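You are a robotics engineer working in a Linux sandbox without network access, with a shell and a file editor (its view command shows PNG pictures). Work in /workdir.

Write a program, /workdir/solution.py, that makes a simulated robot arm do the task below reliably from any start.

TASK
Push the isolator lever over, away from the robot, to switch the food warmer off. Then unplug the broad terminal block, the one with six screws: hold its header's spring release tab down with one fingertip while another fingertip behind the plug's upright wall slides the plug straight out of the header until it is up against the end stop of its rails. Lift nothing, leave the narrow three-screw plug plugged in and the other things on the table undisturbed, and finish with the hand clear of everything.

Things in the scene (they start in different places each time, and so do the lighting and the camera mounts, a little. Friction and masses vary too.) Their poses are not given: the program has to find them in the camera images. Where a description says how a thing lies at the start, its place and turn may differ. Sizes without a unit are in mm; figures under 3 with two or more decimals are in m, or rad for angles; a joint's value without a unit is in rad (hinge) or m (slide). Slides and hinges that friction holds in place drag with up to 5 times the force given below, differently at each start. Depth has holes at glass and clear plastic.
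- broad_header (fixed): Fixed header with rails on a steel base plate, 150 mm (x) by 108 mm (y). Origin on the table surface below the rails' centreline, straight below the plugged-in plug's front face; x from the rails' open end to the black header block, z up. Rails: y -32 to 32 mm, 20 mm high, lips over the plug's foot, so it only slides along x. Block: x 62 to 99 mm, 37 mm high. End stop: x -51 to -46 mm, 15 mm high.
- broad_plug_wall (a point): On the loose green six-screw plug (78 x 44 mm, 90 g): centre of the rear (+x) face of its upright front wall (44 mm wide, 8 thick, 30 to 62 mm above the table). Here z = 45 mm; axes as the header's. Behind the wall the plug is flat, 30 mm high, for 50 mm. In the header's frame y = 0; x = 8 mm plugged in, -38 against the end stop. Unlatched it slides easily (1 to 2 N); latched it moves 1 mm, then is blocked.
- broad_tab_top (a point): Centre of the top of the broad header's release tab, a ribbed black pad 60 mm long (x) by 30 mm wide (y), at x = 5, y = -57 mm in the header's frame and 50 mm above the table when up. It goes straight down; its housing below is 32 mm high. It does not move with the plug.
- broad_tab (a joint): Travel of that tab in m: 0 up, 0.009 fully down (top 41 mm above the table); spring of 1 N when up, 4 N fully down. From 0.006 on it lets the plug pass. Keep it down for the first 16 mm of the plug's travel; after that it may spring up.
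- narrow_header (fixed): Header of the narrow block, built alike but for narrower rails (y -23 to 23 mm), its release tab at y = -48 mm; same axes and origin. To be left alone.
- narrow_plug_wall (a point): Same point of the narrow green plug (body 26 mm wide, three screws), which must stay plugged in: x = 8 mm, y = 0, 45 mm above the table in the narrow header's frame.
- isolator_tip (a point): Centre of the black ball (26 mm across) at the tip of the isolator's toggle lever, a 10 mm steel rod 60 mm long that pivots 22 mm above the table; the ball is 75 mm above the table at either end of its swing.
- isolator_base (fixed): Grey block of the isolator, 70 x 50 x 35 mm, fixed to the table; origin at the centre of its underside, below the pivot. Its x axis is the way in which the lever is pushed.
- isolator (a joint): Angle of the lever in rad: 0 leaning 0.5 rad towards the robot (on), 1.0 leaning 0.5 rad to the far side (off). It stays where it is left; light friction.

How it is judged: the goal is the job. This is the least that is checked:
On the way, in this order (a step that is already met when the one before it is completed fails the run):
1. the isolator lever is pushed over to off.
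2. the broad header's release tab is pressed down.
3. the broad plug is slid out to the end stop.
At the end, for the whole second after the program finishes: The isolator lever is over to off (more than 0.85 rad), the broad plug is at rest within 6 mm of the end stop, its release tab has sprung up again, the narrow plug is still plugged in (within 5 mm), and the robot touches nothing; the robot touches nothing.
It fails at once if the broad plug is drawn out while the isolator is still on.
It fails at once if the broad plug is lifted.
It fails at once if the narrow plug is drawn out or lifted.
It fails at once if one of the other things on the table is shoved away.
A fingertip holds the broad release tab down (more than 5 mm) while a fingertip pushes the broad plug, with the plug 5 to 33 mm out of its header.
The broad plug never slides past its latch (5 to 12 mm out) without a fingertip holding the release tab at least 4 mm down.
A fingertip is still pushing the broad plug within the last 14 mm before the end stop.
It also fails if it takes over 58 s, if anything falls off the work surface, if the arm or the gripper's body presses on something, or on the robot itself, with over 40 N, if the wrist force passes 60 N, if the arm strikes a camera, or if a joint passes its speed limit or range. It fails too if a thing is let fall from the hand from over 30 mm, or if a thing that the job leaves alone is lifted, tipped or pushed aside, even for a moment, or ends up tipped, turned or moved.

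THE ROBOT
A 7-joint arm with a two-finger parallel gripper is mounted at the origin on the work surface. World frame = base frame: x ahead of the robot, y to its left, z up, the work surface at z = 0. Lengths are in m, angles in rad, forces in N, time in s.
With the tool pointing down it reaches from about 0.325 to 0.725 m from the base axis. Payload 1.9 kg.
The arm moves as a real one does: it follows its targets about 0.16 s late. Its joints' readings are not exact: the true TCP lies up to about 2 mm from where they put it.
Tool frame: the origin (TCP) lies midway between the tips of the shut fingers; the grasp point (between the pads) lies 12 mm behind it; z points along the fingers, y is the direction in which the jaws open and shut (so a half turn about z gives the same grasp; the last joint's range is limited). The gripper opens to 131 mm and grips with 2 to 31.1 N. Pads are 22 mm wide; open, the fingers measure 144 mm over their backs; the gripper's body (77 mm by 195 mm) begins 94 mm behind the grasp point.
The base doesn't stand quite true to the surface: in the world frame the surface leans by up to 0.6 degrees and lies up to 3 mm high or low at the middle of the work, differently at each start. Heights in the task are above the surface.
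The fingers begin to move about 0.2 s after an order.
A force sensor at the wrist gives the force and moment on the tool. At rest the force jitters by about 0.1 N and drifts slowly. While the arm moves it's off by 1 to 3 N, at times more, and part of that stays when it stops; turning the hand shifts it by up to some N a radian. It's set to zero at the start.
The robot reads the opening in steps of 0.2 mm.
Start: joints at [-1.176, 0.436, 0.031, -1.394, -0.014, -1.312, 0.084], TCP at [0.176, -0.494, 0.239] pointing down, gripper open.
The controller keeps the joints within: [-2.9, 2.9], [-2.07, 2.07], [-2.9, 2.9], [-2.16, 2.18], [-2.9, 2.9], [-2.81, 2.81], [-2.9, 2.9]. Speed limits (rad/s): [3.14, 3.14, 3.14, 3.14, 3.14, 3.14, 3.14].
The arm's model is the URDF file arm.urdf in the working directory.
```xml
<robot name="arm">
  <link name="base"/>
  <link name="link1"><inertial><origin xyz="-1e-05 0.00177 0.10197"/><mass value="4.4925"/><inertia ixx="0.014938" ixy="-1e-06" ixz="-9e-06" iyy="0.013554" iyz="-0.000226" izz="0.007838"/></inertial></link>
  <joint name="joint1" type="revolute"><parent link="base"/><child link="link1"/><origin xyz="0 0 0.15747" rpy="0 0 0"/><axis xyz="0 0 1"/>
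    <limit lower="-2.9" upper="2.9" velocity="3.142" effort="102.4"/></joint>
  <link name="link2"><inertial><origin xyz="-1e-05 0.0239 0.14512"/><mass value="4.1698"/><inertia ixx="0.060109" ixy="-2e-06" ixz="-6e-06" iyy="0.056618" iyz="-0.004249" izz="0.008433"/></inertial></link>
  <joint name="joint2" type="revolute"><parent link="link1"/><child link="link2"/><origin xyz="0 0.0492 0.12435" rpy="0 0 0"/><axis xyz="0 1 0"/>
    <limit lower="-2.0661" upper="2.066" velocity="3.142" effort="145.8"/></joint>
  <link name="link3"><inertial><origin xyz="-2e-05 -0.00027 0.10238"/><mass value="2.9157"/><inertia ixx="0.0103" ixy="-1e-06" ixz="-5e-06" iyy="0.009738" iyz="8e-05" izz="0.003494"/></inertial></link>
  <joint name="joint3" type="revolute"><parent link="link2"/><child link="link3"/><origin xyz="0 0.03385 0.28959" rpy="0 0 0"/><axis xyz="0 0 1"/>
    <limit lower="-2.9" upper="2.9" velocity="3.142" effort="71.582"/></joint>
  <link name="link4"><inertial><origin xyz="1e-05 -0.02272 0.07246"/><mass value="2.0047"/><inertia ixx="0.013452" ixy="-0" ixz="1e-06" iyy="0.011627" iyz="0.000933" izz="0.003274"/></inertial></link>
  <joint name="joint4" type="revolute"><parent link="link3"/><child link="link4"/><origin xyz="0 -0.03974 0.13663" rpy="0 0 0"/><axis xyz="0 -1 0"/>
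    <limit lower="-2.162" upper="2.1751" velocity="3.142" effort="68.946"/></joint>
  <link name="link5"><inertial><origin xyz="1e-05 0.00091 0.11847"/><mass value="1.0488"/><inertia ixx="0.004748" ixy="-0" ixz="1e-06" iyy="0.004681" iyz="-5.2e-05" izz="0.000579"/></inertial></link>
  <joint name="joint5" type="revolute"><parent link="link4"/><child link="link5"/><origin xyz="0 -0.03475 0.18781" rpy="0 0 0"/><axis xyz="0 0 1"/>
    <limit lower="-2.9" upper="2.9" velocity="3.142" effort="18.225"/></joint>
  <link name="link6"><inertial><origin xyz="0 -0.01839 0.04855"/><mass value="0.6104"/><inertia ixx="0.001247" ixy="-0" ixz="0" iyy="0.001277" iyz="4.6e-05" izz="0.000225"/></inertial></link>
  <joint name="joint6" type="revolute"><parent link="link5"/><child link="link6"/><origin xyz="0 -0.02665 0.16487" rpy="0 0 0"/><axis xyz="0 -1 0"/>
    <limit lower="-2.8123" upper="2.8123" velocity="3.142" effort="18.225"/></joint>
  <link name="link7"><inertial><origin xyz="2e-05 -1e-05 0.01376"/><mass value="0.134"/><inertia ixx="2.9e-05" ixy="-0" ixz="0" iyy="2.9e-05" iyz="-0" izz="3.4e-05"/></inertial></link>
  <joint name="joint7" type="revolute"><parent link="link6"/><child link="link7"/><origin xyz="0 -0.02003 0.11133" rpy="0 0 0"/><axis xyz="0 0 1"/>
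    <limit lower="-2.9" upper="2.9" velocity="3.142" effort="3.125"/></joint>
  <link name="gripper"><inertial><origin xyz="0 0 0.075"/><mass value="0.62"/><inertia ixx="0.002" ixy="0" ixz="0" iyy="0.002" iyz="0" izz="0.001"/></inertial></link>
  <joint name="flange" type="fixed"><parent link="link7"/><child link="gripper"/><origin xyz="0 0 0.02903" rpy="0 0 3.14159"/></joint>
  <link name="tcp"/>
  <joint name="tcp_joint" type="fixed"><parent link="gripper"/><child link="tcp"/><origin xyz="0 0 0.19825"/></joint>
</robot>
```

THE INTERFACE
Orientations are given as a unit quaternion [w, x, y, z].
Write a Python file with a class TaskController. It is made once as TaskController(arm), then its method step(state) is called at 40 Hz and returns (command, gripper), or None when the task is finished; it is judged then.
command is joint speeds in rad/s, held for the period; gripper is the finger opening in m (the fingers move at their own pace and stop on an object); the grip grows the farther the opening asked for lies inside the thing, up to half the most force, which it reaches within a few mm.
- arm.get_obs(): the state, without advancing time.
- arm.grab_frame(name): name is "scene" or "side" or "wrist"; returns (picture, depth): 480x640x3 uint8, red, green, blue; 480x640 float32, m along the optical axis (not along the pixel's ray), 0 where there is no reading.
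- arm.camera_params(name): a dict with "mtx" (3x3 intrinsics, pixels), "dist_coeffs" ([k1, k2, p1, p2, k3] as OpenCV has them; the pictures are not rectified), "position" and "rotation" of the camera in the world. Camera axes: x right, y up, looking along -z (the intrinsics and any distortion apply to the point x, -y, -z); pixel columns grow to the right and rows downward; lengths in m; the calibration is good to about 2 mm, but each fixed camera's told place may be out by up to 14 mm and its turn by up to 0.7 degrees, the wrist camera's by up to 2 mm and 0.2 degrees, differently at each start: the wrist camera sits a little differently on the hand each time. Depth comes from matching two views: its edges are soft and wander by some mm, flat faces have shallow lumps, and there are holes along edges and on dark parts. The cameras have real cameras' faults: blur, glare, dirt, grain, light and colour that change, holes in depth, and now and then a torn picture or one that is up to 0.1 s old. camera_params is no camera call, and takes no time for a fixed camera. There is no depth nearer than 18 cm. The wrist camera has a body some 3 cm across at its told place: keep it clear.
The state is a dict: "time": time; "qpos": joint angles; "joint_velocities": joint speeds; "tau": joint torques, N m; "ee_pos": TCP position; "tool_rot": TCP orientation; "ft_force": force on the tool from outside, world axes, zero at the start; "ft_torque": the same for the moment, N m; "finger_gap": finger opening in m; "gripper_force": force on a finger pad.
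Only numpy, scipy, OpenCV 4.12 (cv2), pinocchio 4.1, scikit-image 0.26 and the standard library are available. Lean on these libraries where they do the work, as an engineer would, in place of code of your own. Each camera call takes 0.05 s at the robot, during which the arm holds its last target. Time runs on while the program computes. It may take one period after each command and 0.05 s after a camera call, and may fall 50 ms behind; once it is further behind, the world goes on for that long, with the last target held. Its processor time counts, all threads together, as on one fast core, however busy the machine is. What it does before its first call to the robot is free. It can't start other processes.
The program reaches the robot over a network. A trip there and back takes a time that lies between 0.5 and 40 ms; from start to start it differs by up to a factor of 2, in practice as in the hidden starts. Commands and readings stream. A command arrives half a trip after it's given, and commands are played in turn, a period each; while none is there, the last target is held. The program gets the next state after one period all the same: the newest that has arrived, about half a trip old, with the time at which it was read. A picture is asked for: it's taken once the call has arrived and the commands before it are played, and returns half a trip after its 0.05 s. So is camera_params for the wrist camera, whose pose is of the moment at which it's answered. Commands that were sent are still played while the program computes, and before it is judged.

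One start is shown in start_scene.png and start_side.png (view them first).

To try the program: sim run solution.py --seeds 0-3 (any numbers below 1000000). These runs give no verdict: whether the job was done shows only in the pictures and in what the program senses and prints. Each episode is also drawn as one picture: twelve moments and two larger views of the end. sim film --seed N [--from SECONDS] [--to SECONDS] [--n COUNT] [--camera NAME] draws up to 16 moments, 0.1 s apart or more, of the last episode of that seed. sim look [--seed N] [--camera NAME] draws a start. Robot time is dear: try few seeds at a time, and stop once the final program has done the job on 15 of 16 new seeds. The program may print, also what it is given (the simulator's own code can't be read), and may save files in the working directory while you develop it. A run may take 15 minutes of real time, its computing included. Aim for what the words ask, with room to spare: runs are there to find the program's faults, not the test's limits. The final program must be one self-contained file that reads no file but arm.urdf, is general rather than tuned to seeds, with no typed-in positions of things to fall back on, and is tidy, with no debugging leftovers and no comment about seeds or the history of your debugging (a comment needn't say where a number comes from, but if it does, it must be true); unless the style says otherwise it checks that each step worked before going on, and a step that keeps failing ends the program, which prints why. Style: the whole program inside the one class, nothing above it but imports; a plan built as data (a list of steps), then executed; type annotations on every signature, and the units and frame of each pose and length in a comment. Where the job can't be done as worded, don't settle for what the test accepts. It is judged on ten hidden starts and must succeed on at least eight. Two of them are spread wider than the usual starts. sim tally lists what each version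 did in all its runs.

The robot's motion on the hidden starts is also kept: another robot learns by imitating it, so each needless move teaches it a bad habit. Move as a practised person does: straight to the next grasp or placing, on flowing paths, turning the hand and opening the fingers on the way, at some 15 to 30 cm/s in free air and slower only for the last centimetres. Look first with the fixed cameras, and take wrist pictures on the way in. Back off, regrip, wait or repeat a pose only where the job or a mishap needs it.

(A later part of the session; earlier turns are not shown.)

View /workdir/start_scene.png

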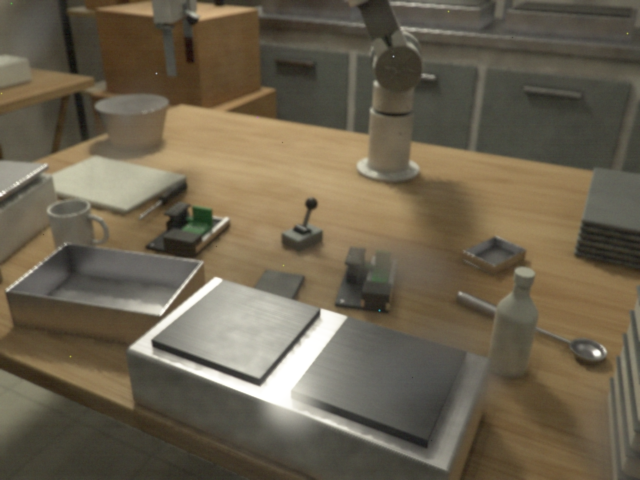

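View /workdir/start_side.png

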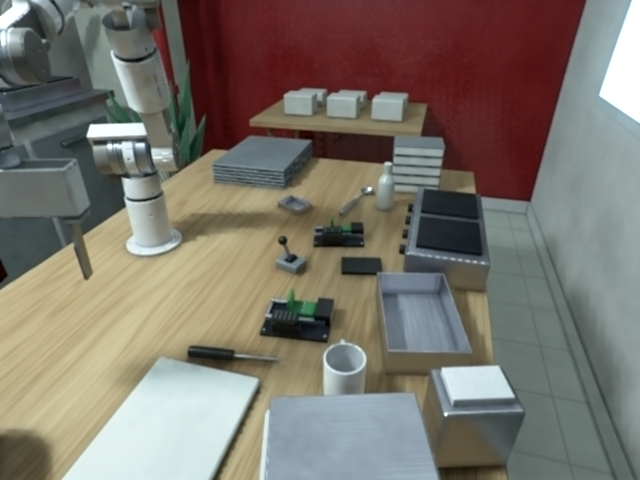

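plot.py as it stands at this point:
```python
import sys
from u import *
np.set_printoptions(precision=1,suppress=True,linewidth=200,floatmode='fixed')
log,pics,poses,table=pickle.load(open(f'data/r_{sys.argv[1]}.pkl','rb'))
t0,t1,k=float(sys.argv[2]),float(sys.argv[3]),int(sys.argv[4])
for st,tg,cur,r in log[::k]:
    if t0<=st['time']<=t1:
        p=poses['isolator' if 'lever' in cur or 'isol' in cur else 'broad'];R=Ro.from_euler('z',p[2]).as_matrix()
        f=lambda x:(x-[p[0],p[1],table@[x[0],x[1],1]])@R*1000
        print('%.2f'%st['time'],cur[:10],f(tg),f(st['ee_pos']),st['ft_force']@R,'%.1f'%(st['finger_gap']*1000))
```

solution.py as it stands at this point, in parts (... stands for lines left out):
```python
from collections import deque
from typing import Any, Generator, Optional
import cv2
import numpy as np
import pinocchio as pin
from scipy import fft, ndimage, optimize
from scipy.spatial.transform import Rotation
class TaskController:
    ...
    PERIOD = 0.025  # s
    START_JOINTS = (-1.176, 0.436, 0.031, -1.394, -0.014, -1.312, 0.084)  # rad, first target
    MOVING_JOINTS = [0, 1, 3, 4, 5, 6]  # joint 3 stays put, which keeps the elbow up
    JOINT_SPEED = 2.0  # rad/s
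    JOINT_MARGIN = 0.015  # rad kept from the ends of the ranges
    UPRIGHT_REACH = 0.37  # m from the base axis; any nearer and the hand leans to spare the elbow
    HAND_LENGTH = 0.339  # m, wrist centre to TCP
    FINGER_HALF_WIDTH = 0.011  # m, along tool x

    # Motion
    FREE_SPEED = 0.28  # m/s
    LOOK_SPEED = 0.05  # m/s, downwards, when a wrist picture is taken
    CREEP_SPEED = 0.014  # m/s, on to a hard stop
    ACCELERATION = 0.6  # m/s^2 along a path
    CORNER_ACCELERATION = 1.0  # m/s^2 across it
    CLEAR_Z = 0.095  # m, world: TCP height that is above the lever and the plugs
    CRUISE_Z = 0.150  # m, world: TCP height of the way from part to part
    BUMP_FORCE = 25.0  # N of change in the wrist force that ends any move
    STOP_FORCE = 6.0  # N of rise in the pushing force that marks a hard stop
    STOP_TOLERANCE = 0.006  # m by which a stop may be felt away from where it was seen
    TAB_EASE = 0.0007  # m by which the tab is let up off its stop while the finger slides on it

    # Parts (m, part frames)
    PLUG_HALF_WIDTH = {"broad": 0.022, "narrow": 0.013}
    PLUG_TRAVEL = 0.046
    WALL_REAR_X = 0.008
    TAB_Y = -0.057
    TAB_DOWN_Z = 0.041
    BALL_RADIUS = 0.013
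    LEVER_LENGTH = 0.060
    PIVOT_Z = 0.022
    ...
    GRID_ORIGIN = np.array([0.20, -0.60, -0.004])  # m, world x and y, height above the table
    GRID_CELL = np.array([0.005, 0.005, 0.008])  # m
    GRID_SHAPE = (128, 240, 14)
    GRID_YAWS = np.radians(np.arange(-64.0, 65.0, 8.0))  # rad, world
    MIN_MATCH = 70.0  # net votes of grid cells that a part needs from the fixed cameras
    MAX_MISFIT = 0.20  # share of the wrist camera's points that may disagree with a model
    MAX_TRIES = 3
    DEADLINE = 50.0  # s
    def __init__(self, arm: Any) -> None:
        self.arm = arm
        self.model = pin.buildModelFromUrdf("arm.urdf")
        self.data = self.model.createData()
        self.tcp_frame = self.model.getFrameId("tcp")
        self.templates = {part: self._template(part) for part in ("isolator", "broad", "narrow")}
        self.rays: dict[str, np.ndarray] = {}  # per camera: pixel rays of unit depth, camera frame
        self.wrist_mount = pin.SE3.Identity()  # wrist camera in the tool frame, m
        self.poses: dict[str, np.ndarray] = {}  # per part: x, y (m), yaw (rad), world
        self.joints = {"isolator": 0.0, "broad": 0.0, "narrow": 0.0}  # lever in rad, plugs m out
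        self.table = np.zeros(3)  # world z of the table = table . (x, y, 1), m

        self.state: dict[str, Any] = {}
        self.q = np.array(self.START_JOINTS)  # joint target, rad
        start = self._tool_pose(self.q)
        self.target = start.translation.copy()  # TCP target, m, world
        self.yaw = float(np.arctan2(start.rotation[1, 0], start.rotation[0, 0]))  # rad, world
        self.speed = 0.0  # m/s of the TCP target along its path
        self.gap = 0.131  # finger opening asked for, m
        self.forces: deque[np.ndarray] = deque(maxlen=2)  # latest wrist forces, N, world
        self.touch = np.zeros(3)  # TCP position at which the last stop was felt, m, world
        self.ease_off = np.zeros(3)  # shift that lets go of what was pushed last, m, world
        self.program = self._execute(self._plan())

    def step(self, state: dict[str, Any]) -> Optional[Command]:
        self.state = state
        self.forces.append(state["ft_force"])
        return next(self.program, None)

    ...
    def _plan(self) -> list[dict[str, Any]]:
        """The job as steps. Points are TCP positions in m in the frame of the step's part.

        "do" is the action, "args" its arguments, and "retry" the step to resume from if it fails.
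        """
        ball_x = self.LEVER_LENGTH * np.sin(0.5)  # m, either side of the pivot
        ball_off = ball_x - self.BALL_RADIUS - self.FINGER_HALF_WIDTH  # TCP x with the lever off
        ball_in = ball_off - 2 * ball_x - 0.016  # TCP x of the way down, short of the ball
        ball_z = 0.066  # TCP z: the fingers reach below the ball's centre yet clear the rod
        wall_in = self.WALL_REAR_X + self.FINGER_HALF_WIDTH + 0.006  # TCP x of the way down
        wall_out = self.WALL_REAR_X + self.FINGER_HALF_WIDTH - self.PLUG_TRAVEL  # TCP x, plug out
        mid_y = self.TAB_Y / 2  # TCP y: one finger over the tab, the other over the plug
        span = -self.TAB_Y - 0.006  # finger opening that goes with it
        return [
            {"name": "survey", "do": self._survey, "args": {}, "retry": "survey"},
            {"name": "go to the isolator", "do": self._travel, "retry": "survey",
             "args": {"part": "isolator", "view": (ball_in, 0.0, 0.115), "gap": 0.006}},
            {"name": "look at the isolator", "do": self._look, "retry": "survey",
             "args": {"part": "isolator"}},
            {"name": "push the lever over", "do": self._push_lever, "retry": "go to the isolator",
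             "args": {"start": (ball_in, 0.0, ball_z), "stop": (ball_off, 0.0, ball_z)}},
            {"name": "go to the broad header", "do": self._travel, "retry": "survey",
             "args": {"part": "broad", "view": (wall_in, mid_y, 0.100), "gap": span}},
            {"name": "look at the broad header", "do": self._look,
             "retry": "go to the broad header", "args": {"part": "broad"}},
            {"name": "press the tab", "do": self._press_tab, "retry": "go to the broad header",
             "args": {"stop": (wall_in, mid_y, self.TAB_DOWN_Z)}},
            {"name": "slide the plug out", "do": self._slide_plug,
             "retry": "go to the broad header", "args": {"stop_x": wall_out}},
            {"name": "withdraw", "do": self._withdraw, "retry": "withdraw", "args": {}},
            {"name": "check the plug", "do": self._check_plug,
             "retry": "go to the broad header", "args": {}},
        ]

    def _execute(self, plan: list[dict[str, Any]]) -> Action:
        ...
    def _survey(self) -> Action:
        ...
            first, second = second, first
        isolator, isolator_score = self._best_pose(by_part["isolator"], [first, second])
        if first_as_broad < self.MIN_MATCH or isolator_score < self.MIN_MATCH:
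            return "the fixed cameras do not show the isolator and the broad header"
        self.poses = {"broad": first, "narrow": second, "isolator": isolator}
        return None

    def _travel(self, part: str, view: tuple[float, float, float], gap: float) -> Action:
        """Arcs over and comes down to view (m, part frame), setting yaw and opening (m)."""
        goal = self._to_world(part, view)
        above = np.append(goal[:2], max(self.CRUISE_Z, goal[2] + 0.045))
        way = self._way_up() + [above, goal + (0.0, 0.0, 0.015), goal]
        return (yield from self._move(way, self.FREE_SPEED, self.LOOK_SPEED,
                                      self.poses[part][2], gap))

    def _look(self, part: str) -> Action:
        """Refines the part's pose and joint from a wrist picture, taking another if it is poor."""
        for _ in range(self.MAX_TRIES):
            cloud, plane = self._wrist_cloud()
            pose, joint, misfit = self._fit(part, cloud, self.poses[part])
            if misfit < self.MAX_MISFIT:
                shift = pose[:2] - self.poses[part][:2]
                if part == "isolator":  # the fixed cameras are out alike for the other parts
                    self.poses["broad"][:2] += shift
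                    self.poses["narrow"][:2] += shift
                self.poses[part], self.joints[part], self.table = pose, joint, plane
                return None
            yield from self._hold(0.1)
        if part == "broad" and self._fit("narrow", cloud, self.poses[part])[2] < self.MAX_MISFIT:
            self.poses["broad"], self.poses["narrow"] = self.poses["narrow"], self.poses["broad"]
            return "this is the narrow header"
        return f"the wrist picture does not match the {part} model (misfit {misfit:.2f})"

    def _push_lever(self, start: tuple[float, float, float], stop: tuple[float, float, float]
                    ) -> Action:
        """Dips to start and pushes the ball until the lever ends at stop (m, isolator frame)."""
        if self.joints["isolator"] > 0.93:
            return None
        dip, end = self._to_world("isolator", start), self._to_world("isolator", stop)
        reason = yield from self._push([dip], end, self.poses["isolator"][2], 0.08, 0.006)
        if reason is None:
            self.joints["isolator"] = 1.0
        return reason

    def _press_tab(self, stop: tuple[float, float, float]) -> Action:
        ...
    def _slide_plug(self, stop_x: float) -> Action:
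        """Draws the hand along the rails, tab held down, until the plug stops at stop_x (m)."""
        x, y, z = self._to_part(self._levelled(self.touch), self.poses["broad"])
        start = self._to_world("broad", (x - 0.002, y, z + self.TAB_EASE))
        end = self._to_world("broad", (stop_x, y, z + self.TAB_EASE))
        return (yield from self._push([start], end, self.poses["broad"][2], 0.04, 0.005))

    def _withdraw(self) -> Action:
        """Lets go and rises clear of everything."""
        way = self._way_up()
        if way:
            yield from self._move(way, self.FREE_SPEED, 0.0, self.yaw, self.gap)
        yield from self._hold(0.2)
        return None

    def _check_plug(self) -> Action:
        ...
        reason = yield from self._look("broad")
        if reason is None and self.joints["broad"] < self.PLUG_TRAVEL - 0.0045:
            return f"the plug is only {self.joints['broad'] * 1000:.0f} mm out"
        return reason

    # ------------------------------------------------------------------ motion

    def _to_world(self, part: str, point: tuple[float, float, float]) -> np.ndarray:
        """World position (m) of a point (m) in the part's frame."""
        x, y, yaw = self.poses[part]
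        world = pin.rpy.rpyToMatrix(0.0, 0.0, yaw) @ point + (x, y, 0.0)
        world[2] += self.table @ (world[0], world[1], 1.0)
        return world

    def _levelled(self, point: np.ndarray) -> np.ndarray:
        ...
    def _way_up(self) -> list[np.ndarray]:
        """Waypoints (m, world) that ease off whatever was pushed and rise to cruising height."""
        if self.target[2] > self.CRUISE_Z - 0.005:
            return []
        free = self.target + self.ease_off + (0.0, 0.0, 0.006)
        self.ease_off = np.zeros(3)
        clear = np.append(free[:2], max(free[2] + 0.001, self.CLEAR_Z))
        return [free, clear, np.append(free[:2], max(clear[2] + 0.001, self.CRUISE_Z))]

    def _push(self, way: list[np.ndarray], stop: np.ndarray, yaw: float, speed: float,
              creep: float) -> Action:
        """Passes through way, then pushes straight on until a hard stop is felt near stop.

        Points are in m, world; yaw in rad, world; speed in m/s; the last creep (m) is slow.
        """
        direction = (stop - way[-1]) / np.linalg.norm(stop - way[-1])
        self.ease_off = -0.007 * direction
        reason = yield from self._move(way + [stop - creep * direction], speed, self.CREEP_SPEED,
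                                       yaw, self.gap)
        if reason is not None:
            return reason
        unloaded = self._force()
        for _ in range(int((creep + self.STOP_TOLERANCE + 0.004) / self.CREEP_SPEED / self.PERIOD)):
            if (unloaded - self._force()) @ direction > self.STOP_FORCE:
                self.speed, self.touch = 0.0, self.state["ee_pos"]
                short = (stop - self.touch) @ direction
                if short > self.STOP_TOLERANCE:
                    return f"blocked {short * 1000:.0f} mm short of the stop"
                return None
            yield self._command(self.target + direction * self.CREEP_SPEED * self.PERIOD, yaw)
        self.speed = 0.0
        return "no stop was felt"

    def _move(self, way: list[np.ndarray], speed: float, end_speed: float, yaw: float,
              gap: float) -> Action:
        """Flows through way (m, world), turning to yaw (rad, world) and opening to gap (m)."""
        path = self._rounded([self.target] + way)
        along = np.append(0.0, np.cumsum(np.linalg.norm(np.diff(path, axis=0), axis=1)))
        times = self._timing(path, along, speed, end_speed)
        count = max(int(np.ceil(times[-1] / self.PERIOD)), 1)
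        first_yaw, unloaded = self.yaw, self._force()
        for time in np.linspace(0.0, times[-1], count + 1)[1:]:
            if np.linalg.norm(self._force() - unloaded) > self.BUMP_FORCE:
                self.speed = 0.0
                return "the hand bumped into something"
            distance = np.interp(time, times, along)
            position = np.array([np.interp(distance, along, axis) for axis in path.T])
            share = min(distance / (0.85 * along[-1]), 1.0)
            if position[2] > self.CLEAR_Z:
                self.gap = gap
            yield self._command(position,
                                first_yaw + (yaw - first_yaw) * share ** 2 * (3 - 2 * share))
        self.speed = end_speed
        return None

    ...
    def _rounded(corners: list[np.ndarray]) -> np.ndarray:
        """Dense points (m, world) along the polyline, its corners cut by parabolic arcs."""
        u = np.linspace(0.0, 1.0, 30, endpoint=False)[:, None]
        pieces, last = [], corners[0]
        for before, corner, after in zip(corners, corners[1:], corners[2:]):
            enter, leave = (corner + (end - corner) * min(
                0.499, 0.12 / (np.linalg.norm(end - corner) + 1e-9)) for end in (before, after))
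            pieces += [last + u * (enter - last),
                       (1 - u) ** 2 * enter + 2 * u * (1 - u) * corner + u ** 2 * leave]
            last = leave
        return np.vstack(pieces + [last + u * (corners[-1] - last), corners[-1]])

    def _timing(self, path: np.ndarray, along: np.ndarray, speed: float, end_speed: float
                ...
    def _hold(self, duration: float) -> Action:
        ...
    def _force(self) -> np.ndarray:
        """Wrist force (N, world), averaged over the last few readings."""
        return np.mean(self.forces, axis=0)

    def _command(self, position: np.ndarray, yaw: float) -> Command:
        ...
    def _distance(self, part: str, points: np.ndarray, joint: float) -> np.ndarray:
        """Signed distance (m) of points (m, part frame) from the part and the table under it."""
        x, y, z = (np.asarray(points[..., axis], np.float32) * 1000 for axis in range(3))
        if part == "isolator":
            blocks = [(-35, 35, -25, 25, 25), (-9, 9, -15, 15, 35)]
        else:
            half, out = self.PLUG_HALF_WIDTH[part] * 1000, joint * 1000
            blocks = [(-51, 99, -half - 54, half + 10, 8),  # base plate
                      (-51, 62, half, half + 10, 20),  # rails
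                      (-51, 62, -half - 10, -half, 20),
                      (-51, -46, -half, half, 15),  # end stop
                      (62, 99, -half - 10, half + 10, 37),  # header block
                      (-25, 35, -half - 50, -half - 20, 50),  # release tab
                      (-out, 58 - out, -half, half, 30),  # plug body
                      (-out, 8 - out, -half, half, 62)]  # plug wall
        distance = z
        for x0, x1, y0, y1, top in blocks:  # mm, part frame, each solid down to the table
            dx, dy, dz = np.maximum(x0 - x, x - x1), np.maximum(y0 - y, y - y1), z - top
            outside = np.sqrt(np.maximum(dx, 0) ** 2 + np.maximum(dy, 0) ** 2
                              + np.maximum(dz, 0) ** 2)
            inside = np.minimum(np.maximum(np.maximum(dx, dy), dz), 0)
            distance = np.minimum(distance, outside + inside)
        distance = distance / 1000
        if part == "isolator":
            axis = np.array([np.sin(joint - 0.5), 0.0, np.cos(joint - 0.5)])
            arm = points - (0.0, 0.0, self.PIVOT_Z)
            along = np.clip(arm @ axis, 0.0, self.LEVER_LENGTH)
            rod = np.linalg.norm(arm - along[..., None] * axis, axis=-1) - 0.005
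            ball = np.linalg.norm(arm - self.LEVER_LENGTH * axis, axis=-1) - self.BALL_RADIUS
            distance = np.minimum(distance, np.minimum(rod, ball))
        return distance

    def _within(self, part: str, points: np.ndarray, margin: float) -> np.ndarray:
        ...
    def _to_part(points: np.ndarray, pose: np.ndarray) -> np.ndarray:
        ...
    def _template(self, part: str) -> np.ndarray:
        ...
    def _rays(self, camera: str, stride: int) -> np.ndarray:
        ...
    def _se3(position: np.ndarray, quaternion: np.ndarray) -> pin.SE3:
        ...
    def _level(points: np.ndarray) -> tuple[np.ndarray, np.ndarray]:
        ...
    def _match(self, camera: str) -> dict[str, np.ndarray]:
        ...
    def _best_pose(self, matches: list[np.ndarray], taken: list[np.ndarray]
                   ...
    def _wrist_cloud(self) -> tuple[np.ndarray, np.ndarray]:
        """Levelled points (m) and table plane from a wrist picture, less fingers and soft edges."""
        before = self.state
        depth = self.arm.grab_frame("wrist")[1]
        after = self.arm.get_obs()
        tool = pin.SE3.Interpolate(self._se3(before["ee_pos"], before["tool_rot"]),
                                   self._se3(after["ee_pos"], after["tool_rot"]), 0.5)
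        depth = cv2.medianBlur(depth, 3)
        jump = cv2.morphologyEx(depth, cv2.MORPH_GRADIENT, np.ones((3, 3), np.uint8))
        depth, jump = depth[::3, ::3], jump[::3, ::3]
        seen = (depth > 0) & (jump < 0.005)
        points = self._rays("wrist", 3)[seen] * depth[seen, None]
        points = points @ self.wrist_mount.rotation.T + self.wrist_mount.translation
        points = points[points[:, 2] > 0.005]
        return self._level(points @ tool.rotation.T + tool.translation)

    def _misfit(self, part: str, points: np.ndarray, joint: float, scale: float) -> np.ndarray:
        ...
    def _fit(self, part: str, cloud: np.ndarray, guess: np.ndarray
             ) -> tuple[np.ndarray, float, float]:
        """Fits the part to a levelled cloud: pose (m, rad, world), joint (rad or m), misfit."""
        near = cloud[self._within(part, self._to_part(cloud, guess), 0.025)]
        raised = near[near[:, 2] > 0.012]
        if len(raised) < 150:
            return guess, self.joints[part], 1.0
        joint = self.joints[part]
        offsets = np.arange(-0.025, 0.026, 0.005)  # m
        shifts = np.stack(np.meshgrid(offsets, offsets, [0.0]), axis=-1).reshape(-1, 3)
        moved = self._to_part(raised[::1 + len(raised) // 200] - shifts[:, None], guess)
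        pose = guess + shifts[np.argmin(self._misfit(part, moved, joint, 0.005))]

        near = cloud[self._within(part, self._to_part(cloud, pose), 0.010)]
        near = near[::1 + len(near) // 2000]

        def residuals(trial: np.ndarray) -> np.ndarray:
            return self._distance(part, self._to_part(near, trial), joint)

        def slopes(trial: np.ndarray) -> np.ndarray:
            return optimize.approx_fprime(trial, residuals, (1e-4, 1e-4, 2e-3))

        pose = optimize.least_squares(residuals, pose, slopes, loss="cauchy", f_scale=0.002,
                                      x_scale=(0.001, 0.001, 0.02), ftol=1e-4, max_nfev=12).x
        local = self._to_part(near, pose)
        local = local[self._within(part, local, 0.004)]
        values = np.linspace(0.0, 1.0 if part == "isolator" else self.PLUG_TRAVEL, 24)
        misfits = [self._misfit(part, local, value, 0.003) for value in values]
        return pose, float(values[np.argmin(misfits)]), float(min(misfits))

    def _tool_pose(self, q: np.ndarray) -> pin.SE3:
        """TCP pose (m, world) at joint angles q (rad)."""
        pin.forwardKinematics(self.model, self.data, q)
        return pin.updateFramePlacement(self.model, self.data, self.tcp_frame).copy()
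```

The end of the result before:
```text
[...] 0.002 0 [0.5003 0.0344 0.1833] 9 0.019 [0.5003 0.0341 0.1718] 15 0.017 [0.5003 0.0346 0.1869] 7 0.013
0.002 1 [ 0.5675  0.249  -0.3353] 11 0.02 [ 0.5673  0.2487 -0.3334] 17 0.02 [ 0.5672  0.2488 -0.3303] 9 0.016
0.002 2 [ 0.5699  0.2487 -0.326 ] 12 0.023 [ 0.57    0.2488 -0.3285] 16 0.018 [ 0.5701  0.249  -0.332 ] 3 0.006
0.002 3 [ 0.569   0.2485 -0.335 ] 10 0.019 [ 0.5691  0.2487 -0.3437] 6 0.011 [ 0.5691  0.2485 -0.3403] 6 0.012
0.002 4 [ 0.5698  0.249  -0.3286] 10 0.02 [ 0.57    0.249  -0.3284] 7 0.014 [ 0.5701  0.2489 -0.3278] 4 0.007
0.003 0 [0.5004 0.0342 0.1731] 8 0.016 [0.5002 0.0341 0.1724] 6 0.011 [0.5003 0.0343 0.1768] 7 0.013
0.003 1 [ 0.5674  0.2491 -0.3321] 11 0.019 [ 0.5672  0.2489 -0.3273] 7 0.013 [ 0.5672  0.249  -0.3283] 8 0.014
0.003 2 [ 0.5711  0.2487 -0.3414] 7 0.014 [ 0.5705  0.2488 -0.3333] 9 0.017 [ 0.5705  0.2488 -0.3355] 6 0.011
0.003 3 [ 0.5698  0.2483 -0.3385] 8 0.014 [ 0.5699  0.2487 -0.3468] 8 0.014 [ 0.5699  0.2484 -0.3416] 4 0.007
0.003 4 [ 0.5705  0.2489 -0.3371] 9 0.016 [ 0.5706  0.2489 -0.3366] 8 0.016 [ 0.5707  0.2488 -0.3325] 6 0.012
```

```bash
cd /workdir; python - <<'E'
s=open('solution.py').read()
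def rep(a,b):
    global s
    assert s.count(a)==1,a
    s=s.replace(a,b)
def between(a,b,new):
    global s
    i=s.index(a);j=s.index(b,i);s=s[:i]+new+s[j:]
between("    CLEAR_Z =","\n    # Parts",'''    CLEAR_Z = 0.095  # m, world: TCP height that is above the lever and the plugs
    CRUISE_Z = 0.155  # m, world: TCP height of the way from part to part
    BUMP_FORCE = 28.0  # N of change in the wrist force that ends any move
    STOP_FORCE = 3.0  # N of rise in the pushing force that, with the hand stalled, marks a stop
    STALL = 0.0006  # m: less progress than this over the recent states is a stall
    OVERRUN = 0.020  # m that the target may creep past an expected stop; the arm gives this way
    COMPLIANCE = 0.001  # m/N by which the arm springs on sideways when a load is taken off
    TAB_PRELOAD = 0.0004  # m by which the target stays below the tab's stop while sliding
''')
rep('''        self.forces: deque[np.ndarray] = deque(maxlen=2)  # latest wrist forces, N, world
        self.touch = np.zeros(3)  # TCP position at which the last stop was felt, m, world
''','')
rep('''        self.state: dict[str, Any] = {}
''','''        self.state: dict[str, Any] = {}
        self.recent: deque[dict[str, Any]] = deque(maxlen=6)  # the latest states, oldest first
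''')
rep('''self.forces.append(state["ft_force"])''','self.recent.append(state)')
rep('np.mean(self.forces, axis=0)','np.mean([state["ft_force"] for state in list(self.recent)[-2:]], axis=0)')
between("        ball_in =","        wall_in =",'''        ball_on = ball_off - 2 * ball_x  # TCP x at first touch
        ball_in = ball_on - 0.021  # TCP x of the way down
        # The fingers scoop upwards as the ball rises: a level push would jam on the rubber's grip.
        scoop = [(ball_in, 0.0, 0.043), (ball_on - 0.006, 0.0, 0.054), (ball_on + 0.022, 0.0, 0.074)]
''')
rep('(ball_in, 0.0, 0.115)','(ball_in, 0.0, 0.105)')
rep('{"start": (ball_in, 0.0, ball_z), "stop": (ball_off, 0.0, ball_z)}','{"way": scoop, "stop": (ball_off, 0.0, 0.068)}')
rep('mid_y, 0.100)','mid_y, 0.095)')
between("        above = np.append(goal","        return (yield from self._move(way",'''        way = self._way_up() + [goal + (0.0, 0.0, 0.062), goal]
''')
rep('''                self.poses[part], self.joints''','''                # A picture that is late on the way down shows the table too low.
                plane[2] += max((self.table - plane) @ (pose[0], pose[1], 1.0) - 0.004, 0.0)
                self.poses[part], self.joints''')
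between("    def _push_lever","    def _withdraw",'''    def _push_lever(self, way: list[Point], stop: Point) -> Action:
        """Pushes the ball along way until the lever ends at stop (m, isolator frame)."""
        if self.joints["isolator"] > 0.93:
            return None
        reason = yield from self._push("isolator", way, stop, speed=0.10, creep=0.004,
                                       tolerance=0.006)
        if reason is None:
            self.joints["isolator"] = 1.0
        return reason

    def _press_tab(self, stop: Point) -> Action:
        """Lowers the fingers until the tab bottoms at stop (m, header frame)."""
        return (yield from self._push("broad", [(stop[0], stop[1], 0.070)], stop, speed=0.09,
                                      creep=0.004, tolerance=0.010))

    def _slide_plug(self, stop_x: float) -> Action:
        """Draws the hand along the rails, tab held down, until the plug stops at stop_x (m)."""
        x, y, z = self._to_part(self._levelled(self.state["ee_pos"]), self.poses["broad"])
        z -= self.TAB_PRELOAD
        reason = yield from self._push("broad", [(x - 0.002, y, z), (x - 0.006, y, z)],
                                       (stop_x, y, z), speed=0.05, creep=0.001, tolerance=0.005)
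        if reason is None:
            self.joints["broad"] = self.PLUG_TRAVEL
        return reason

''')
between("        free = self.target + self.ease_off","    def _move(",'''        free = self.target + self.ease_off + (0.0, 0.0, 0.001)
        self.ease_off = np.zeros(3)
        return [free, np.append(free[:2], max(free[2] + 0.001, self.CRUISE_Z))]

    def _push(self, part: str, way: list[Point], stop: Point, speed: float, creep: float,
              tolerance: float) -> Action:
        """Passes through way, then pushes straight on until a hard stop is felt.

        Points are in m in the part's frame and speed is in m/s. The last creep (m) before stop is
        slow, and the push has failed if it is held up more than tolerance (m) short of stop.
        """
        corners, end = [self._to_world(part, point) for point in way], self._to_world(part, stop)
        direction = (end - corners[-1]) / np.linalg.norm(end - corners[-1])
        unloaded = self._force()
        reason = yield from self._move(corners + [end - creep * direction], speed,
                                       self.CREEP_SPEED, self.poses[part][2], self.gap)
        if reason is None:
            reason = yield from self._creep(direction, creep + self.OVERRUN)
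        self.speed = 0.0
        strain = max((self.target - self.state["ee_pos"]) @ direction, 0.0)
        load = max((unloaded - self._force()) @ direction, 0.0)
        self.ease_off = -(strain + self.COMPLIANCE * load + 0.005) * direction
        short = (end - self.state["ee_pos"]) @ direction
        if reason is None and short > tolerance:
            return f"held up {short * 1000:.0f} mm short of the stop"
        return reason

    def _creep(self, direction: np.ndarray, length: float) -> Action:
        """Creeps along direction (world) for at most length (m), until it stalls under load."""
        before = self._force()
        for _ in range(int(length / self.CREEP_SPEED / self.PERIOD)):
            progress = (self.state["ee_pos"] - self.recent[0]["ee_pos"]) @ direction
            rise = (before - self._force()) @ direction
            if rise > (self.STOP_FORCE if progress < self.STALL else self.BUMP_FORCE / 2):
                return None
            yield self._command(self.target + direction * self.CREEP_SPEED * self.PERIOD, self.yaw)
        return "no stop was felt"

''')
between("        for before, corner, after in zip","            pieces +=",'''        for before, corner, after in zip(corners, corners[1:], corners[2:]):
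            shares = (0.499, 0.65 if after is corners[-1] else 0.499)  # of the legs either side
            enter, leave = (
                corner + (end - corner) * min(share, 0.14 / (np.linalg.norm(end - corner) + 1e-9))
                for end, share in zip((before, after), shares))
''')
s=s.replace("view: tuple[float, float, float]","view: Point").replace("point: tuple[float, float, float]","point: Point")
rep("    Command = ","    Point = tuple[float, float, float]  # m, in a part's frame\n    Command = ")
rep('''                      (-out, 8 - out''','''                      (58 - out, 78 - out, 3 - half, half - 3, 27),  # plug tongue
                      (-3 - out, 5 - out, -half - 18, -half, 29),  # plug's latch arm
                      (-out, 8 - out''')
rep("(-9, 9, -15, 15, 35)","(-8, 8, -15, 15, 34)")
between("        joint = self.joints[part]\n","    def _tool_pose",'''        joint = self.joints[part]
        offsets = np.arange(-0.025, 0.026, 0.005)  # m
        shifts = np.stack(np.meshgrid(offsets, offsets, [0.0]), axis=-1).reshape(-1, 3)
        moved = self._to_part(raised[::1 + len(raised) // 200] - shifts[:, None], guess)
        pose = guess + shifts[np.argmin(self._misfit(part, moved, joint, 0.005))]
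        near = cloud[self._within(part, self._to_part(cloud, pose), 0.010)]
        pose = self._align(part, near, pose, joint)

        sample = near[self._within(part, self._to_part(near, pose), 0.004)]
        sample = sample[::1 + len(sample) // 1500]
        local = self._to_part(sample, pose)
        values = np.linspace(0.0, 1.0 if part == "isolator" else self.PLUG_TRAVEL, 24)
        best = float(values[np.argmin([self._misfit(part, local, v, 0.003) for v in values])])
        if abs(best - joint) > 0.2 * values[-1]:
            pose = self._align(part, near, pose, best)
        return pose, best, float(self._misfit(part, self._to_part(sample, pose), best, 0.003))

    def _align(self, part: str, points: np.ndarray, pose: np.ndarray, joint: float) -> np.ndarray:
        """The pose (m, rad, world) near the given one that lays the part on levelled points (m)."""
        # Scattering the points a little fills the gaps left along the edges, which fix the pose.
        turns = np.arange(4500) * np.pi * (3 - np.sqrt(5))
        points = points[np.linspace(0, len(points) - 1, len(turns)).astype(int)]
        points = points + 0.0025 * np.column_stack([np.cos(turns), np.sin(turns), 0 * turns])

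        def residuals(trial: np.ndarray) -> np.ndarray:
            return self._distance(part, self._to_part(points, trial), joint)

        def slopes(trial: np.ndarray) -> np.ndarray:
            return optimize.approx_fprime(trial, residuals, (1e-4, 1e-4, 2e-3))

        return optimize.least_squares(residuals, pose, slopes, loss="cauchy", f_scale=0.003,
                                      x_scale=(0.001, 0.001, 0.02), ftol=1e-4, max_nfev=20).x

''')
between("        before = self.state\n","        depth = cv2.medianBlur",'''        before = self.state
        depth = self.arm.grab_frame("wrist")[1]
        after = self.arm.get_obs()
        # The picture is taken at the start of the call's 0.05 s.
        share = max(1 - 0.05 / max(after["time"] - before["time"], 0.05), 0.0)
        tool = pin.SE3.Interpolate(self._se3(before["ee_pos"], before["tool_rot"]),
                                   self._se3(after["ee_pos"], after["tool_rot"]), share)
''')
open('solution.py','w').write(s)
s=open('devtail.txt').read()
between("    def _push(","    def step",'''    def _push(s,part,way,stop,**k):
        n=len(s.log);f0=s._force()
        r=yield from super()._push(part,way,stop,**k); e=s._to_world(part,stop);d=e-s._to_world(part,way[-1]);d/=np.linalg.norm(d)
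        F=np.array([l[0]['ft_force']-f0 for l in s.log[n:]]);ex=''
        if 'slide' in s.cur:
            z=np.array([s._levelled(l[0]['ee_pos'])[2] for l in s.log[n:]]);ex='tab rise %.1f'%(1000*(z.max()-z[0]))
        print('t=%.2f'%s.state['time'],s.cur,r,'past %.1f'%(1000*(s.state['ee_pos']-e)@d),'Fmax %.1f'%np.linalg.norm(F,axis=1).max(),'ease %.0f'%(1000*np.linalg.norm(s.ease_off)),ex); return r
    def _withdraw(s):
        n=len(s.log);r=yield from super()._withdraw()
        print('withdraw Fz min %.1f'%min(l[0]['ft_force'][2]-s._force()[2] for l in s.log[n:]));return r
''')
open('devtail.txt','w').write(s)
E
cat solution.py devtail.txt > dev.py; sim run dev.py --seeds 0-2; python plot.py 81648f 2.9 11 3
```

```text
seed 0: ran (12.47 s, 0.17 s of it while the program computed)
  peaks (forces smoothed over 0.04 s; joint_speed as a share of its limit): {'wrist_N': 13.4, 'joint_speed': 0.4}
  printed:
    t=2.93 isolator [0.5007 0.0343 0.1762] d [ 8.2 -0.7  2.1] j 0.000 mis 0.045 tz 5.3 [0.   0.54] cpu 0.033
    t=5.16 push the lever over None past 1.3 Fmax 6.7 ease 17 
    t=6.88 broad [ 0.5677  0.2489 -0.3307] d [-8.  -2.9  5.1] j 0.000 mis 0.025 tz 6.6 [0.01 0.63] cpu 0.039
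    t=8.38 press the tab None past 3.2 Fmax 9.5 ease 18 
    t=9.91 slide the plug out None past -0.5 Fmax 13.6 ease 22 tab rise 1.4
    withdraw Fz min -1.0
    t=11.11 broad [ 0.5678  0.2493 -0.3239] d [0.1 0.4 0.4] j 0.046 mis 0.023 tz 6.7 [-0.04  0.65] cpu 0.035
    Done: the isolator is off and the broad plug is at its end stop.
    81648f
seed 1: ran (11.94 s, 0.18 s of it while the program computed)
  peaks (forces smoothed over 0.04 s; joint_speed as a share of its limit): {'wrist_N': 15.91, 'joint_speed': 0.25}
  printed:
    t=2.79 isolator [0.4469 0.014  0.1758] d [-3.1  6.5  2.1] j 0.043 mis 0.063 tz 1.8 [-0.44  0.06] cpu 0.037
    t=4.87 push the lever over None past -1.0 Fmax 4.9 ease 14 
    t=6.39 broad [ 0.4755 -0.1046  0.3258] d [-1.4 -1.1  2.7] j 0.000 mis 0.023 tz 1.7 [-0.42  0.05] cpu 0.032
    t=7.77 press the tab None past 2.0 Fmax 11.7 ease 21 
    t=9.37 slide the plug out None past -0.3 Fmax 12.9 ease 21 tab rise 0.8
    withdraw Fz min -1.2
    t=10.59 broad [ 0.4755 -0.1037  0.3218] d [-0.   0.9 -0.2] j 0.046 mis 0.025 tz 1.7 [-0.41  0.05] cpu 0.036
    Done: the isolator is off and the broad plug is at its end stop.
    61b144
seed 2: ran (12.34 s, 0.17 s of it while the program computed)
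  peaks (forces smoothed over 0.04 s; joint_speed as a share of its limit): {'wrist_N': 13.02, 'joint_speed': 0.4}
  printed:
    t=2.93 isolator [0.4644 0.0491 0.3414] d [-0.6 -8.4  3.6] j 0.087 mis 0.080 tz -0.1 [0.21 0.38] cpu 0.034
    t=5.13 push the lever over None past -1.0 Fmax 9.0 ease 19 
    t=6.91 broad [ 0.5466  0.2709 -0.2792] d [-2.8  1.8  0. ] j 0.000 mis 0.024 tz 1.6 [0.07 0.46] cpu 0.032
    t=8.26 press the tab None past 1.1 Fmax 8.1 ease 17 
    t=9.76 slide the plug out None past -0.7 Fmax 12.7 ease 21 tab rise 1.3
    withdraw Fz min -1.2
    t=10.98 broad [ 0.5469  0.2715 -0.2775] d [0.3 0.6 0.1] j 0.046 mis 0.027 tz 1.5 [0.03 0.46] cpu 0.032
    Done: the isolator is off and the broad plug is at its end stop.
    e90cae
seed 0 drawn, picture: /workdir/pics/film_19_0.png
seed 1 drawn, picture: /workdir/pics/film_19_1.png
seed 2 drawn, picture: /workdir/pics/film_19_2.png
3 run
2.91 go to the  [-81.7   4.8 100.8] [-82.3   4.5 119.6] [-5.6 -2.5 -0.5] 6.1
3.03 push the l [-80.9   4.3  95.4] [-82.3   5.3 106.0] [-5.8 -2.5  0.4] 6.1
3.11 push the l [-79.9   3.7  88.0] [-81.5   5.1 102.3] [-5.6 -1.5  0.2] 6.1
3.18 push the l [-78.9   3.1  80.7] [-79.8   5.1  97.7] [-6.1 -2.2  0.0] 6.1
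3.26 push the l [-77.8   2.5  73.3] [-79.4   4.5  90.6] [-5.6 -1.9  0.3] 6.1
3.33 push the l [-76.7   1.8  65.9] [-78.7   3.8  83.1] [-5.9 -2.5 -0.5] 6.1
3.41 push the l [-75.1   1.2  58.6] [-77.8   3.1  75.5] [-6.9 -2.2  0.4] 6.1
3.48 push the l [-72.5   0.5  51.7] [-76.7   2.4  68.1] [-6.0 -1.2 -0.3] 6.1
3.56 push the l [-68.7   0.1  48.6] [-75.2   1.7  60.8] [-5.9 -3.2 -0.5] 6.1
3.63 push the l [-64.1  -0.0  51.1] [-73.6   1.1  53.9] [-7.0 -2.1 -1.5] 6.1
3.71 push the l [-58.1  -0.0  55.4] [-71.2   0.6  49.9] [-6.8 -2.6 -0.7] 6.1
3.78 push the l [-52.0  -0.0  59.8] [-65.6   0.3  51.1] [-6.3 -2.5  0.3] 6.1
3.86 push the l [-45.9   0.0  64.2] [-59.3  -0.1  54.9] [-5.9 -2.1 -0.3] 6.1
3.93 push the l [-39.6   0.0  68.1] [-53.2  -0.5  59.1] [-6.7 -1.6 -0.9] 6.1
4.01 push the l [-32.6   0.0  70.8] [-48.8  -0.3  62.9] [-7.8 -1.5 -1.7] 6.1
4.08 push the l [-25.3   0.0  72.2] [-44.0  -0.4  66.2] [-8.7 -2.9 -0.3] 6.1
4.16 push the l [-17.8   0.0  72.4] [-37.3  -0.6  69.5] [-9.8 -3.6  1.6] 6.1
4.23 push the l [-10.3   0.0  71.6] [-30.3  -0.7  71.8] [-10.4  -2.5   4.4] 6.1
4.31 push the l [-3.5  0.0 70.4] [-21.9  -0.5  72.4] [-9.0 -1.7  2.7] 6.1
4.38 push the l [ 0.3  0.0 69.8] [-14.4  -0.5  71.9] [-9.8 -1.1  2.6] 6.1
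4.46 push the l [ 1.5  0.0 69.6] [-7.3 -0.5 70.8] [-7.5 -1.8  1.6] 6.1
4.53 push the l [ 2.5  0.0 69.4] [-2.6 -0.6 69.9] [-7.5 -1.9  1.6] 6.1
4.61 push the l [ 3.6  0.0 69.2] [-0.4 -0.6 69.5] [-8.1 -2.4  1.5] 6.1
4.68 push the l [ 4.6  0.0 69.1] [ 1.0 -0.6 69.3] [-8.7 -3.2  1.1] 6.1
4.76 push the l [ 5.7  0.0 68.9] [ 2.1 -0.6 69.1] [-8.6 -3.1  0.3] 6.1
4.83 push the l [ 6.7  0.0 68.7] [ 3.1 -0.6 68.9] [-8.6 -3.2 -0.4] 6.1
4.91 push the l [ 7.7  0.0 68.5] [ 4.2 -0.6 68.6] [-8.5 -3.4 -0.7] 6.1
4.98 push the l [ 8.8  0.0 68.4] [ 5.1 -0.6 68.4] [-8.7 -3.5 -1.2] 6.1
5.06 push the l [ 9.8  0.0 68.2] [ 5.8 -0.6 68.1] [-9.9 -3.7 -0.3] 6.1
5.13 push the l [10.8  0.0 68.0] [ 5.9 -0.6 68.1] [-12.1  -3.5   1.0] 6.1
5.21 go to the  [  12.9 -220.7   68.4] [  10.3 -222.9   68.1] [-10.1  -9.5   2.8] 6.1
5.28 go to the  [   8.7 -223.0   69.5] [  10.4 -222.9   68.1] [-10.7  -9.5   4.2] 6.1
5.36 go to the  [   4.7 -225.2   71.9] [  10.3 -222.9   68.1] [-9.1 -8.8  3.2] 6.1
5.43 go to the  [   2.0 -226.7   79.0] [  10.0 -222.7   68.6] [-4.9 -6.8 -1.8] 6.1
5.51 go to the  [   0.5 -227.5   90.0] [   8.0 -221.4   72.2] [-4.3 -5.2 -0.1] 6.1
5.58 go to the  [  -0.1 -227.9  104.1] [   4.6 -223.3   78.9] [-5.0 -5.0  0.1] 6.1
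5.66 go to the  [  -0.1 -227.3  117.1] [   1.9 -225.2   88.5] [-4.3 -4.4 -0.1] 6.1
5.73 go to the  [   0.6 -222.2  128.0] [   0.8 -225.4  101.2] [-3.3 -4.8  1.1] 6.1
5.81 go to the  [   2.2 -211.4  137.3] [   1.6 -225.4  114.4] [-3.5 -5.3  0.8] 14.6
5.88 go to the  [   4.5 -195.3  144.5] [   2.3 -221.7  125.9] [-4.0 -6.3  1.5] 29.3
5.96 go to the  [   7.3 -175.8  149.4] [   3.7 -212.4  135.7] [-3.4 -4.3  0.8] 44.4
6.03 go to the  [  10.2 -155.5  152.3] [   5.9 -198.1  144.1] [-4.0 -4.6  0.8] 49.5
6.11 go to the  [  13.2 -135.1  153.9] [   8.6 -179.8  150.0] [-4.0 -3.4  0.7] 50.8
6.18 go to the  [  16.1 -114.6  154.5] [  11.0 -160.3  153.3] [-4.7 -3.9  1.7] 51.0
6.26 go to the  [ 19.1 -94.1 154.1] [  13.6 -140.0  155.2] [-5.4 -5.0  0.9] 51.0
6.33 go to the  [ 22.0 -73.7 152.2] [  16.3 -119.5  155.9] [-5.1 -4.4  1.7] 51.0
6.41 go to the  [ 24.7 -54.7 148.0] [ 19.2 -99.0 155.7] [-4.1 -2.7 -0.1] 51.0
6.48 go to the  [ 26.9 -39.8 141.4] [ 22.0 -78.6 154.0] [-4.7 -3.5  0.1] 51.0
6.56 go to the  [ 28.3 -30.2 132.4] [ 24.4 -59.2 149.9] [-5.0 -4.5  0.1] 51.0
6.63 go to the  [ 28.9 -26.1 121.4] [ 26.1 -43.4 143.4] [-3.6 -1.8  0.2] 51.0
6.71 go to the  [ 28.9 -25.8 109.7] [ 26.9 -32.6 134.6] [-2.2 -1.1  1.3] 51.0
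6.78 go to the  [ 28.9 -25.8 101.1] [ 27.5 -26.9 124.1] [-3.7 -2.2 -0.4] 51.0
6.86 go to the  [ 28.9 -25.8  95.8] [ 28.2 -25.4 113.4] [-2.7 -2.0  0.9] 51.0
6.98 press the  [ 28.1 -26.5  90.6] [ 28.5 -26.1 100.1] [-3.3 -1.9 -0.2] 51.0
7.06 press the  [ 27.1 -27.3  84.1] [ 28.9 -25.9  96.7] [-3.6 -2.1  0.4] 51.0
7.13 press the  [ 26.1 -28.0  77.6] [ 29.2 -26.0  93.2] [-3.9 -1.9  1.3] 51.0
7.21 press the  [ 25.5 -28.5  71.0] [ 27.9 -26.8  86.8] [-3.8 -1.9  0.4] 51.0
7.28 press the  [ 25.1 -28.9  64.4] [ 26.6 -27.6  79.9] [-3.4 -2.3 -0.4] 51.0
7.36 press the  [ 24.9 -29.0  57.8] [ 25.9 -28.1  73.4] [-3.2 -2.2  0.6] 51.0
7.43 press the  [ 24.8 -29.0  51.2] [ 25.4 -28.5  66.7] [-4.2 -1.7  0.1] 51.0
7.51 press the  [ 24.8 -29.0  46.4] [ 25.1 -28.7  60.0] [-4.1 -2.1 -0.2] 51.0
7.58 press the  [ 24.8 -29.0  44.7] [ 24.8 -28.8  53.4] [-3.0 -2.1 -0.6] 51.0
7.66 press the  [ 24.8 -29.0  43.6] [ 24.4 -29.1  48.1] [-4.0 -2.7 -0.5] 51.0
7.73 press the  [ 24.8 -29.0  42.6] [ 24.4 -29.1  45.8] [-4.5 -2.3  1.3] 51.0
7.81 press the  [ 24.8 -29.0  41.5] [ 24.5 -29.1  44.9] [-4.7 -2.6  1.6] 51.0
7.88 press the  [ 24.8 -29.0  40.5] [ 24.5 -29.1  43.7] [-5.1 -2.9  2.6] 51.0
7.96 press the  [ 24.8 -29.0  39.4] [ 24.5 -29.1  42.6] [-5.5 -3.1  2.5] 51.0
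8.03 press the  [ 24.8 -29.0  38.4] [ 24.5 -29.1  41.5] [-5.6 -3.5  2.8] 51.0
8.11 press the  [ 24.8 -29.0  37.3] [ 24.5 -29.1  40.4] [-5.7 -3.3  3.5] 51.0
8.18 press the  [ 24.8 -29.0  36.3] [ 24.5 -29.1  39.3] [-6.1 -3.3  3.7] 51.0
8.26 press the  [ 24.8 -29.0  35.2] [ 24.5 -29.1  38.2] [-5.8 -3.6  4.1] 51.0
8.33 press the  [ 24.8 -29.0  34.2] [ 24.6 -29.1  38.0] [-7.0 -4.2  7.3] 51.0
8.41 slide the  [ 24.5 -29.1  34.4] [ 24.7 -29.1  37.9] [-8.1 -4.2 10.5] 51.0
8.48 slide the  [ 22.4 -29.1  37.0] [ 24.7 -29.2  37.7] [-8.6 -4.2 12.9] 51.0
8.56 slide the  [ 18.7 -29.1  37.4] [ 24.7 -29.2  37.7] [-7.6 -3.9 12.5] 51.0
8.63 slide the  [ 15.0 -29.1  37.4] [ 24.4 -29.1  38.1] [-4.5 -3.9  6.6] 51.0
8.71 slide the  [ 11.3 -29.1  37.4] [ 24.1 -29.1  38.4] [-1.1 -3.4  4.2] 51.0
8.78 slide the  [  7.5 -29.0  37.4] [ 22.5 -29.2  39.1] [ 1.4 -1.8  3.7] 51.0
8.86 slide the  [  3.8 -29.0  37.4] [ 17.6 -29.3  39.2] [-0.2 -2.7  3.0] 51.0
8.93 slide the  [  0.1 -29.0  37.4] [ 12.4 -29.4  38.8] [-0.6 -2.8  4.4] 51.0
9.01 slide the  [ -3.6 -29.0  37.4] [  7.8 -29.3  38.6] [ 0.8 -2.5  4.8] 51.0
9.08 slide the  [ -7.4 -28.9  37.4] [  3.3 -29.2  38.4] [ 0.1 -3.4  4.7] 51.0
9.16 slide the  [-11.1 -28.9  37.4] [ -1.0 -29.1  38.2] [ 1.0 -2.4  4.5] 51.0
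9.23 slide the  [-14.8 -28.9  37.4] [ -5.1 -28.9  38.1] [ 0.7 -2.5  4.1] 51.0
9.31 slide the  [-18.5 -28.9  37.4] [ -9.0 -28.8  38.1] [ 1.0 -3.1  4.2] 51.0
9.38 slide the  [-22.3 -28.8  37.4] [-12.9 -28.7  38.1] [ 1.1 -2.7  4.9] 51.0
9.46 slide the  [-25.6 -28.8  37.4] [-16.7 -28.6  38.1] [ 1.1 -2.8  5.1] 51.0
9.53 slide the  [-26.9 -28.8  37.4] [-20.6 -28.6  38.0] [ 1.4 -2.4  4.4] 51.0
9.61 slide the  [-27.9 -28.8  37.4] [-24.1 -28.5  38.0] [ 1.7 -2.7  5.5] 51.0
9.68 slide the  [-29.0 -28.8  37.4] [-25.7 -28.4  38.0] [ 1.7 -2.6  4.7] 51.0
9.76 slide the  [-30.0 -28.8  37.4] [-26.5 -28.4  38.0] [ 2.0 -2.5  4.9] 51.0
9.83 slide the  [-31.1 -28.8  37.4] [-26.6 -28.4  38.1] [ 3.4 -2.5  4.0] 51.0
9.91 withdraw [-31.5 -28.8  37.4] [-26.7 -28.4  38.1] [ 4.6 -2.3  2.8] 51.0
9.98 withdraw [-28.7 -28.8  37.5] [-26.8 -28.4  38.1] [ 5.6 -2.1  1.7] 51.0
10.06 withdraw [-22.8 -28.8  37.8] [-26.8 -28.4  38.1] [ 5.9 -1.9  2.0] 51.0
10.13 withdraw [-18.0 -28.9  39.3] [-26.7 -28.4  38.1] [ 3.7 -2.3  1.6] 51.0
10.21 withdraw [-14.7 -28.9  45.8] [-26.6 -28.4  38.0] [-2.1 -2.6  5.1] 51.0
10.28 withdraw [-12.4 -28.9  56.4] [-26.3 -28.4  38.1] [-5.1 -2.7  2.5] 51.0
10.36 withdraw [-10.9 -28.9  70.4] [-25.1 -28.4  41.4] [-6.8 -3.4  1.4] 51.0
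10.43 withdraw [-10.0 -28.9  87.9] [-18.6 -27.8  51.0] [-2.6 -1.5 -0.3] 51.0
10.51 withdraw [ -9.7 -28.9 106.4] [-15.3 -28.9  64.3] [-2.8 -3.7 -0.0] 51.0
10.58 withdraw [ -9.7 -28.9 121.6] [-14.4 -28.3  80.5] [-3.9 -2.8  0.5] 51.0
10.66 withdraw [ -9.7 -28.9 133.4] [-13.1 -27.9  98.4] [-2.2 -3.3  1.0] 51.0
10.73 withdraw [ -9.7 -28.9 141.8] [-12.4 -27.6 114.4] [-2.6 -3.1  0.7] 51.0
10.81 withdraw [ -9.7 -28.9 146.8] [-12.5 -27.4 127.1] [-4.0 -3.8  0.4] 51.0
10.88 withdraw [ -9.7 -28.9 148.6] [-12.3 -27.6 136.6] [-3.6 -2.8  0.7] 51.0
10.96 withdraw [ -9.7 -28.9 148.6] [-11.9 -27.6 142.9] [-2.9 -2.1 -0.1] 51.0
```

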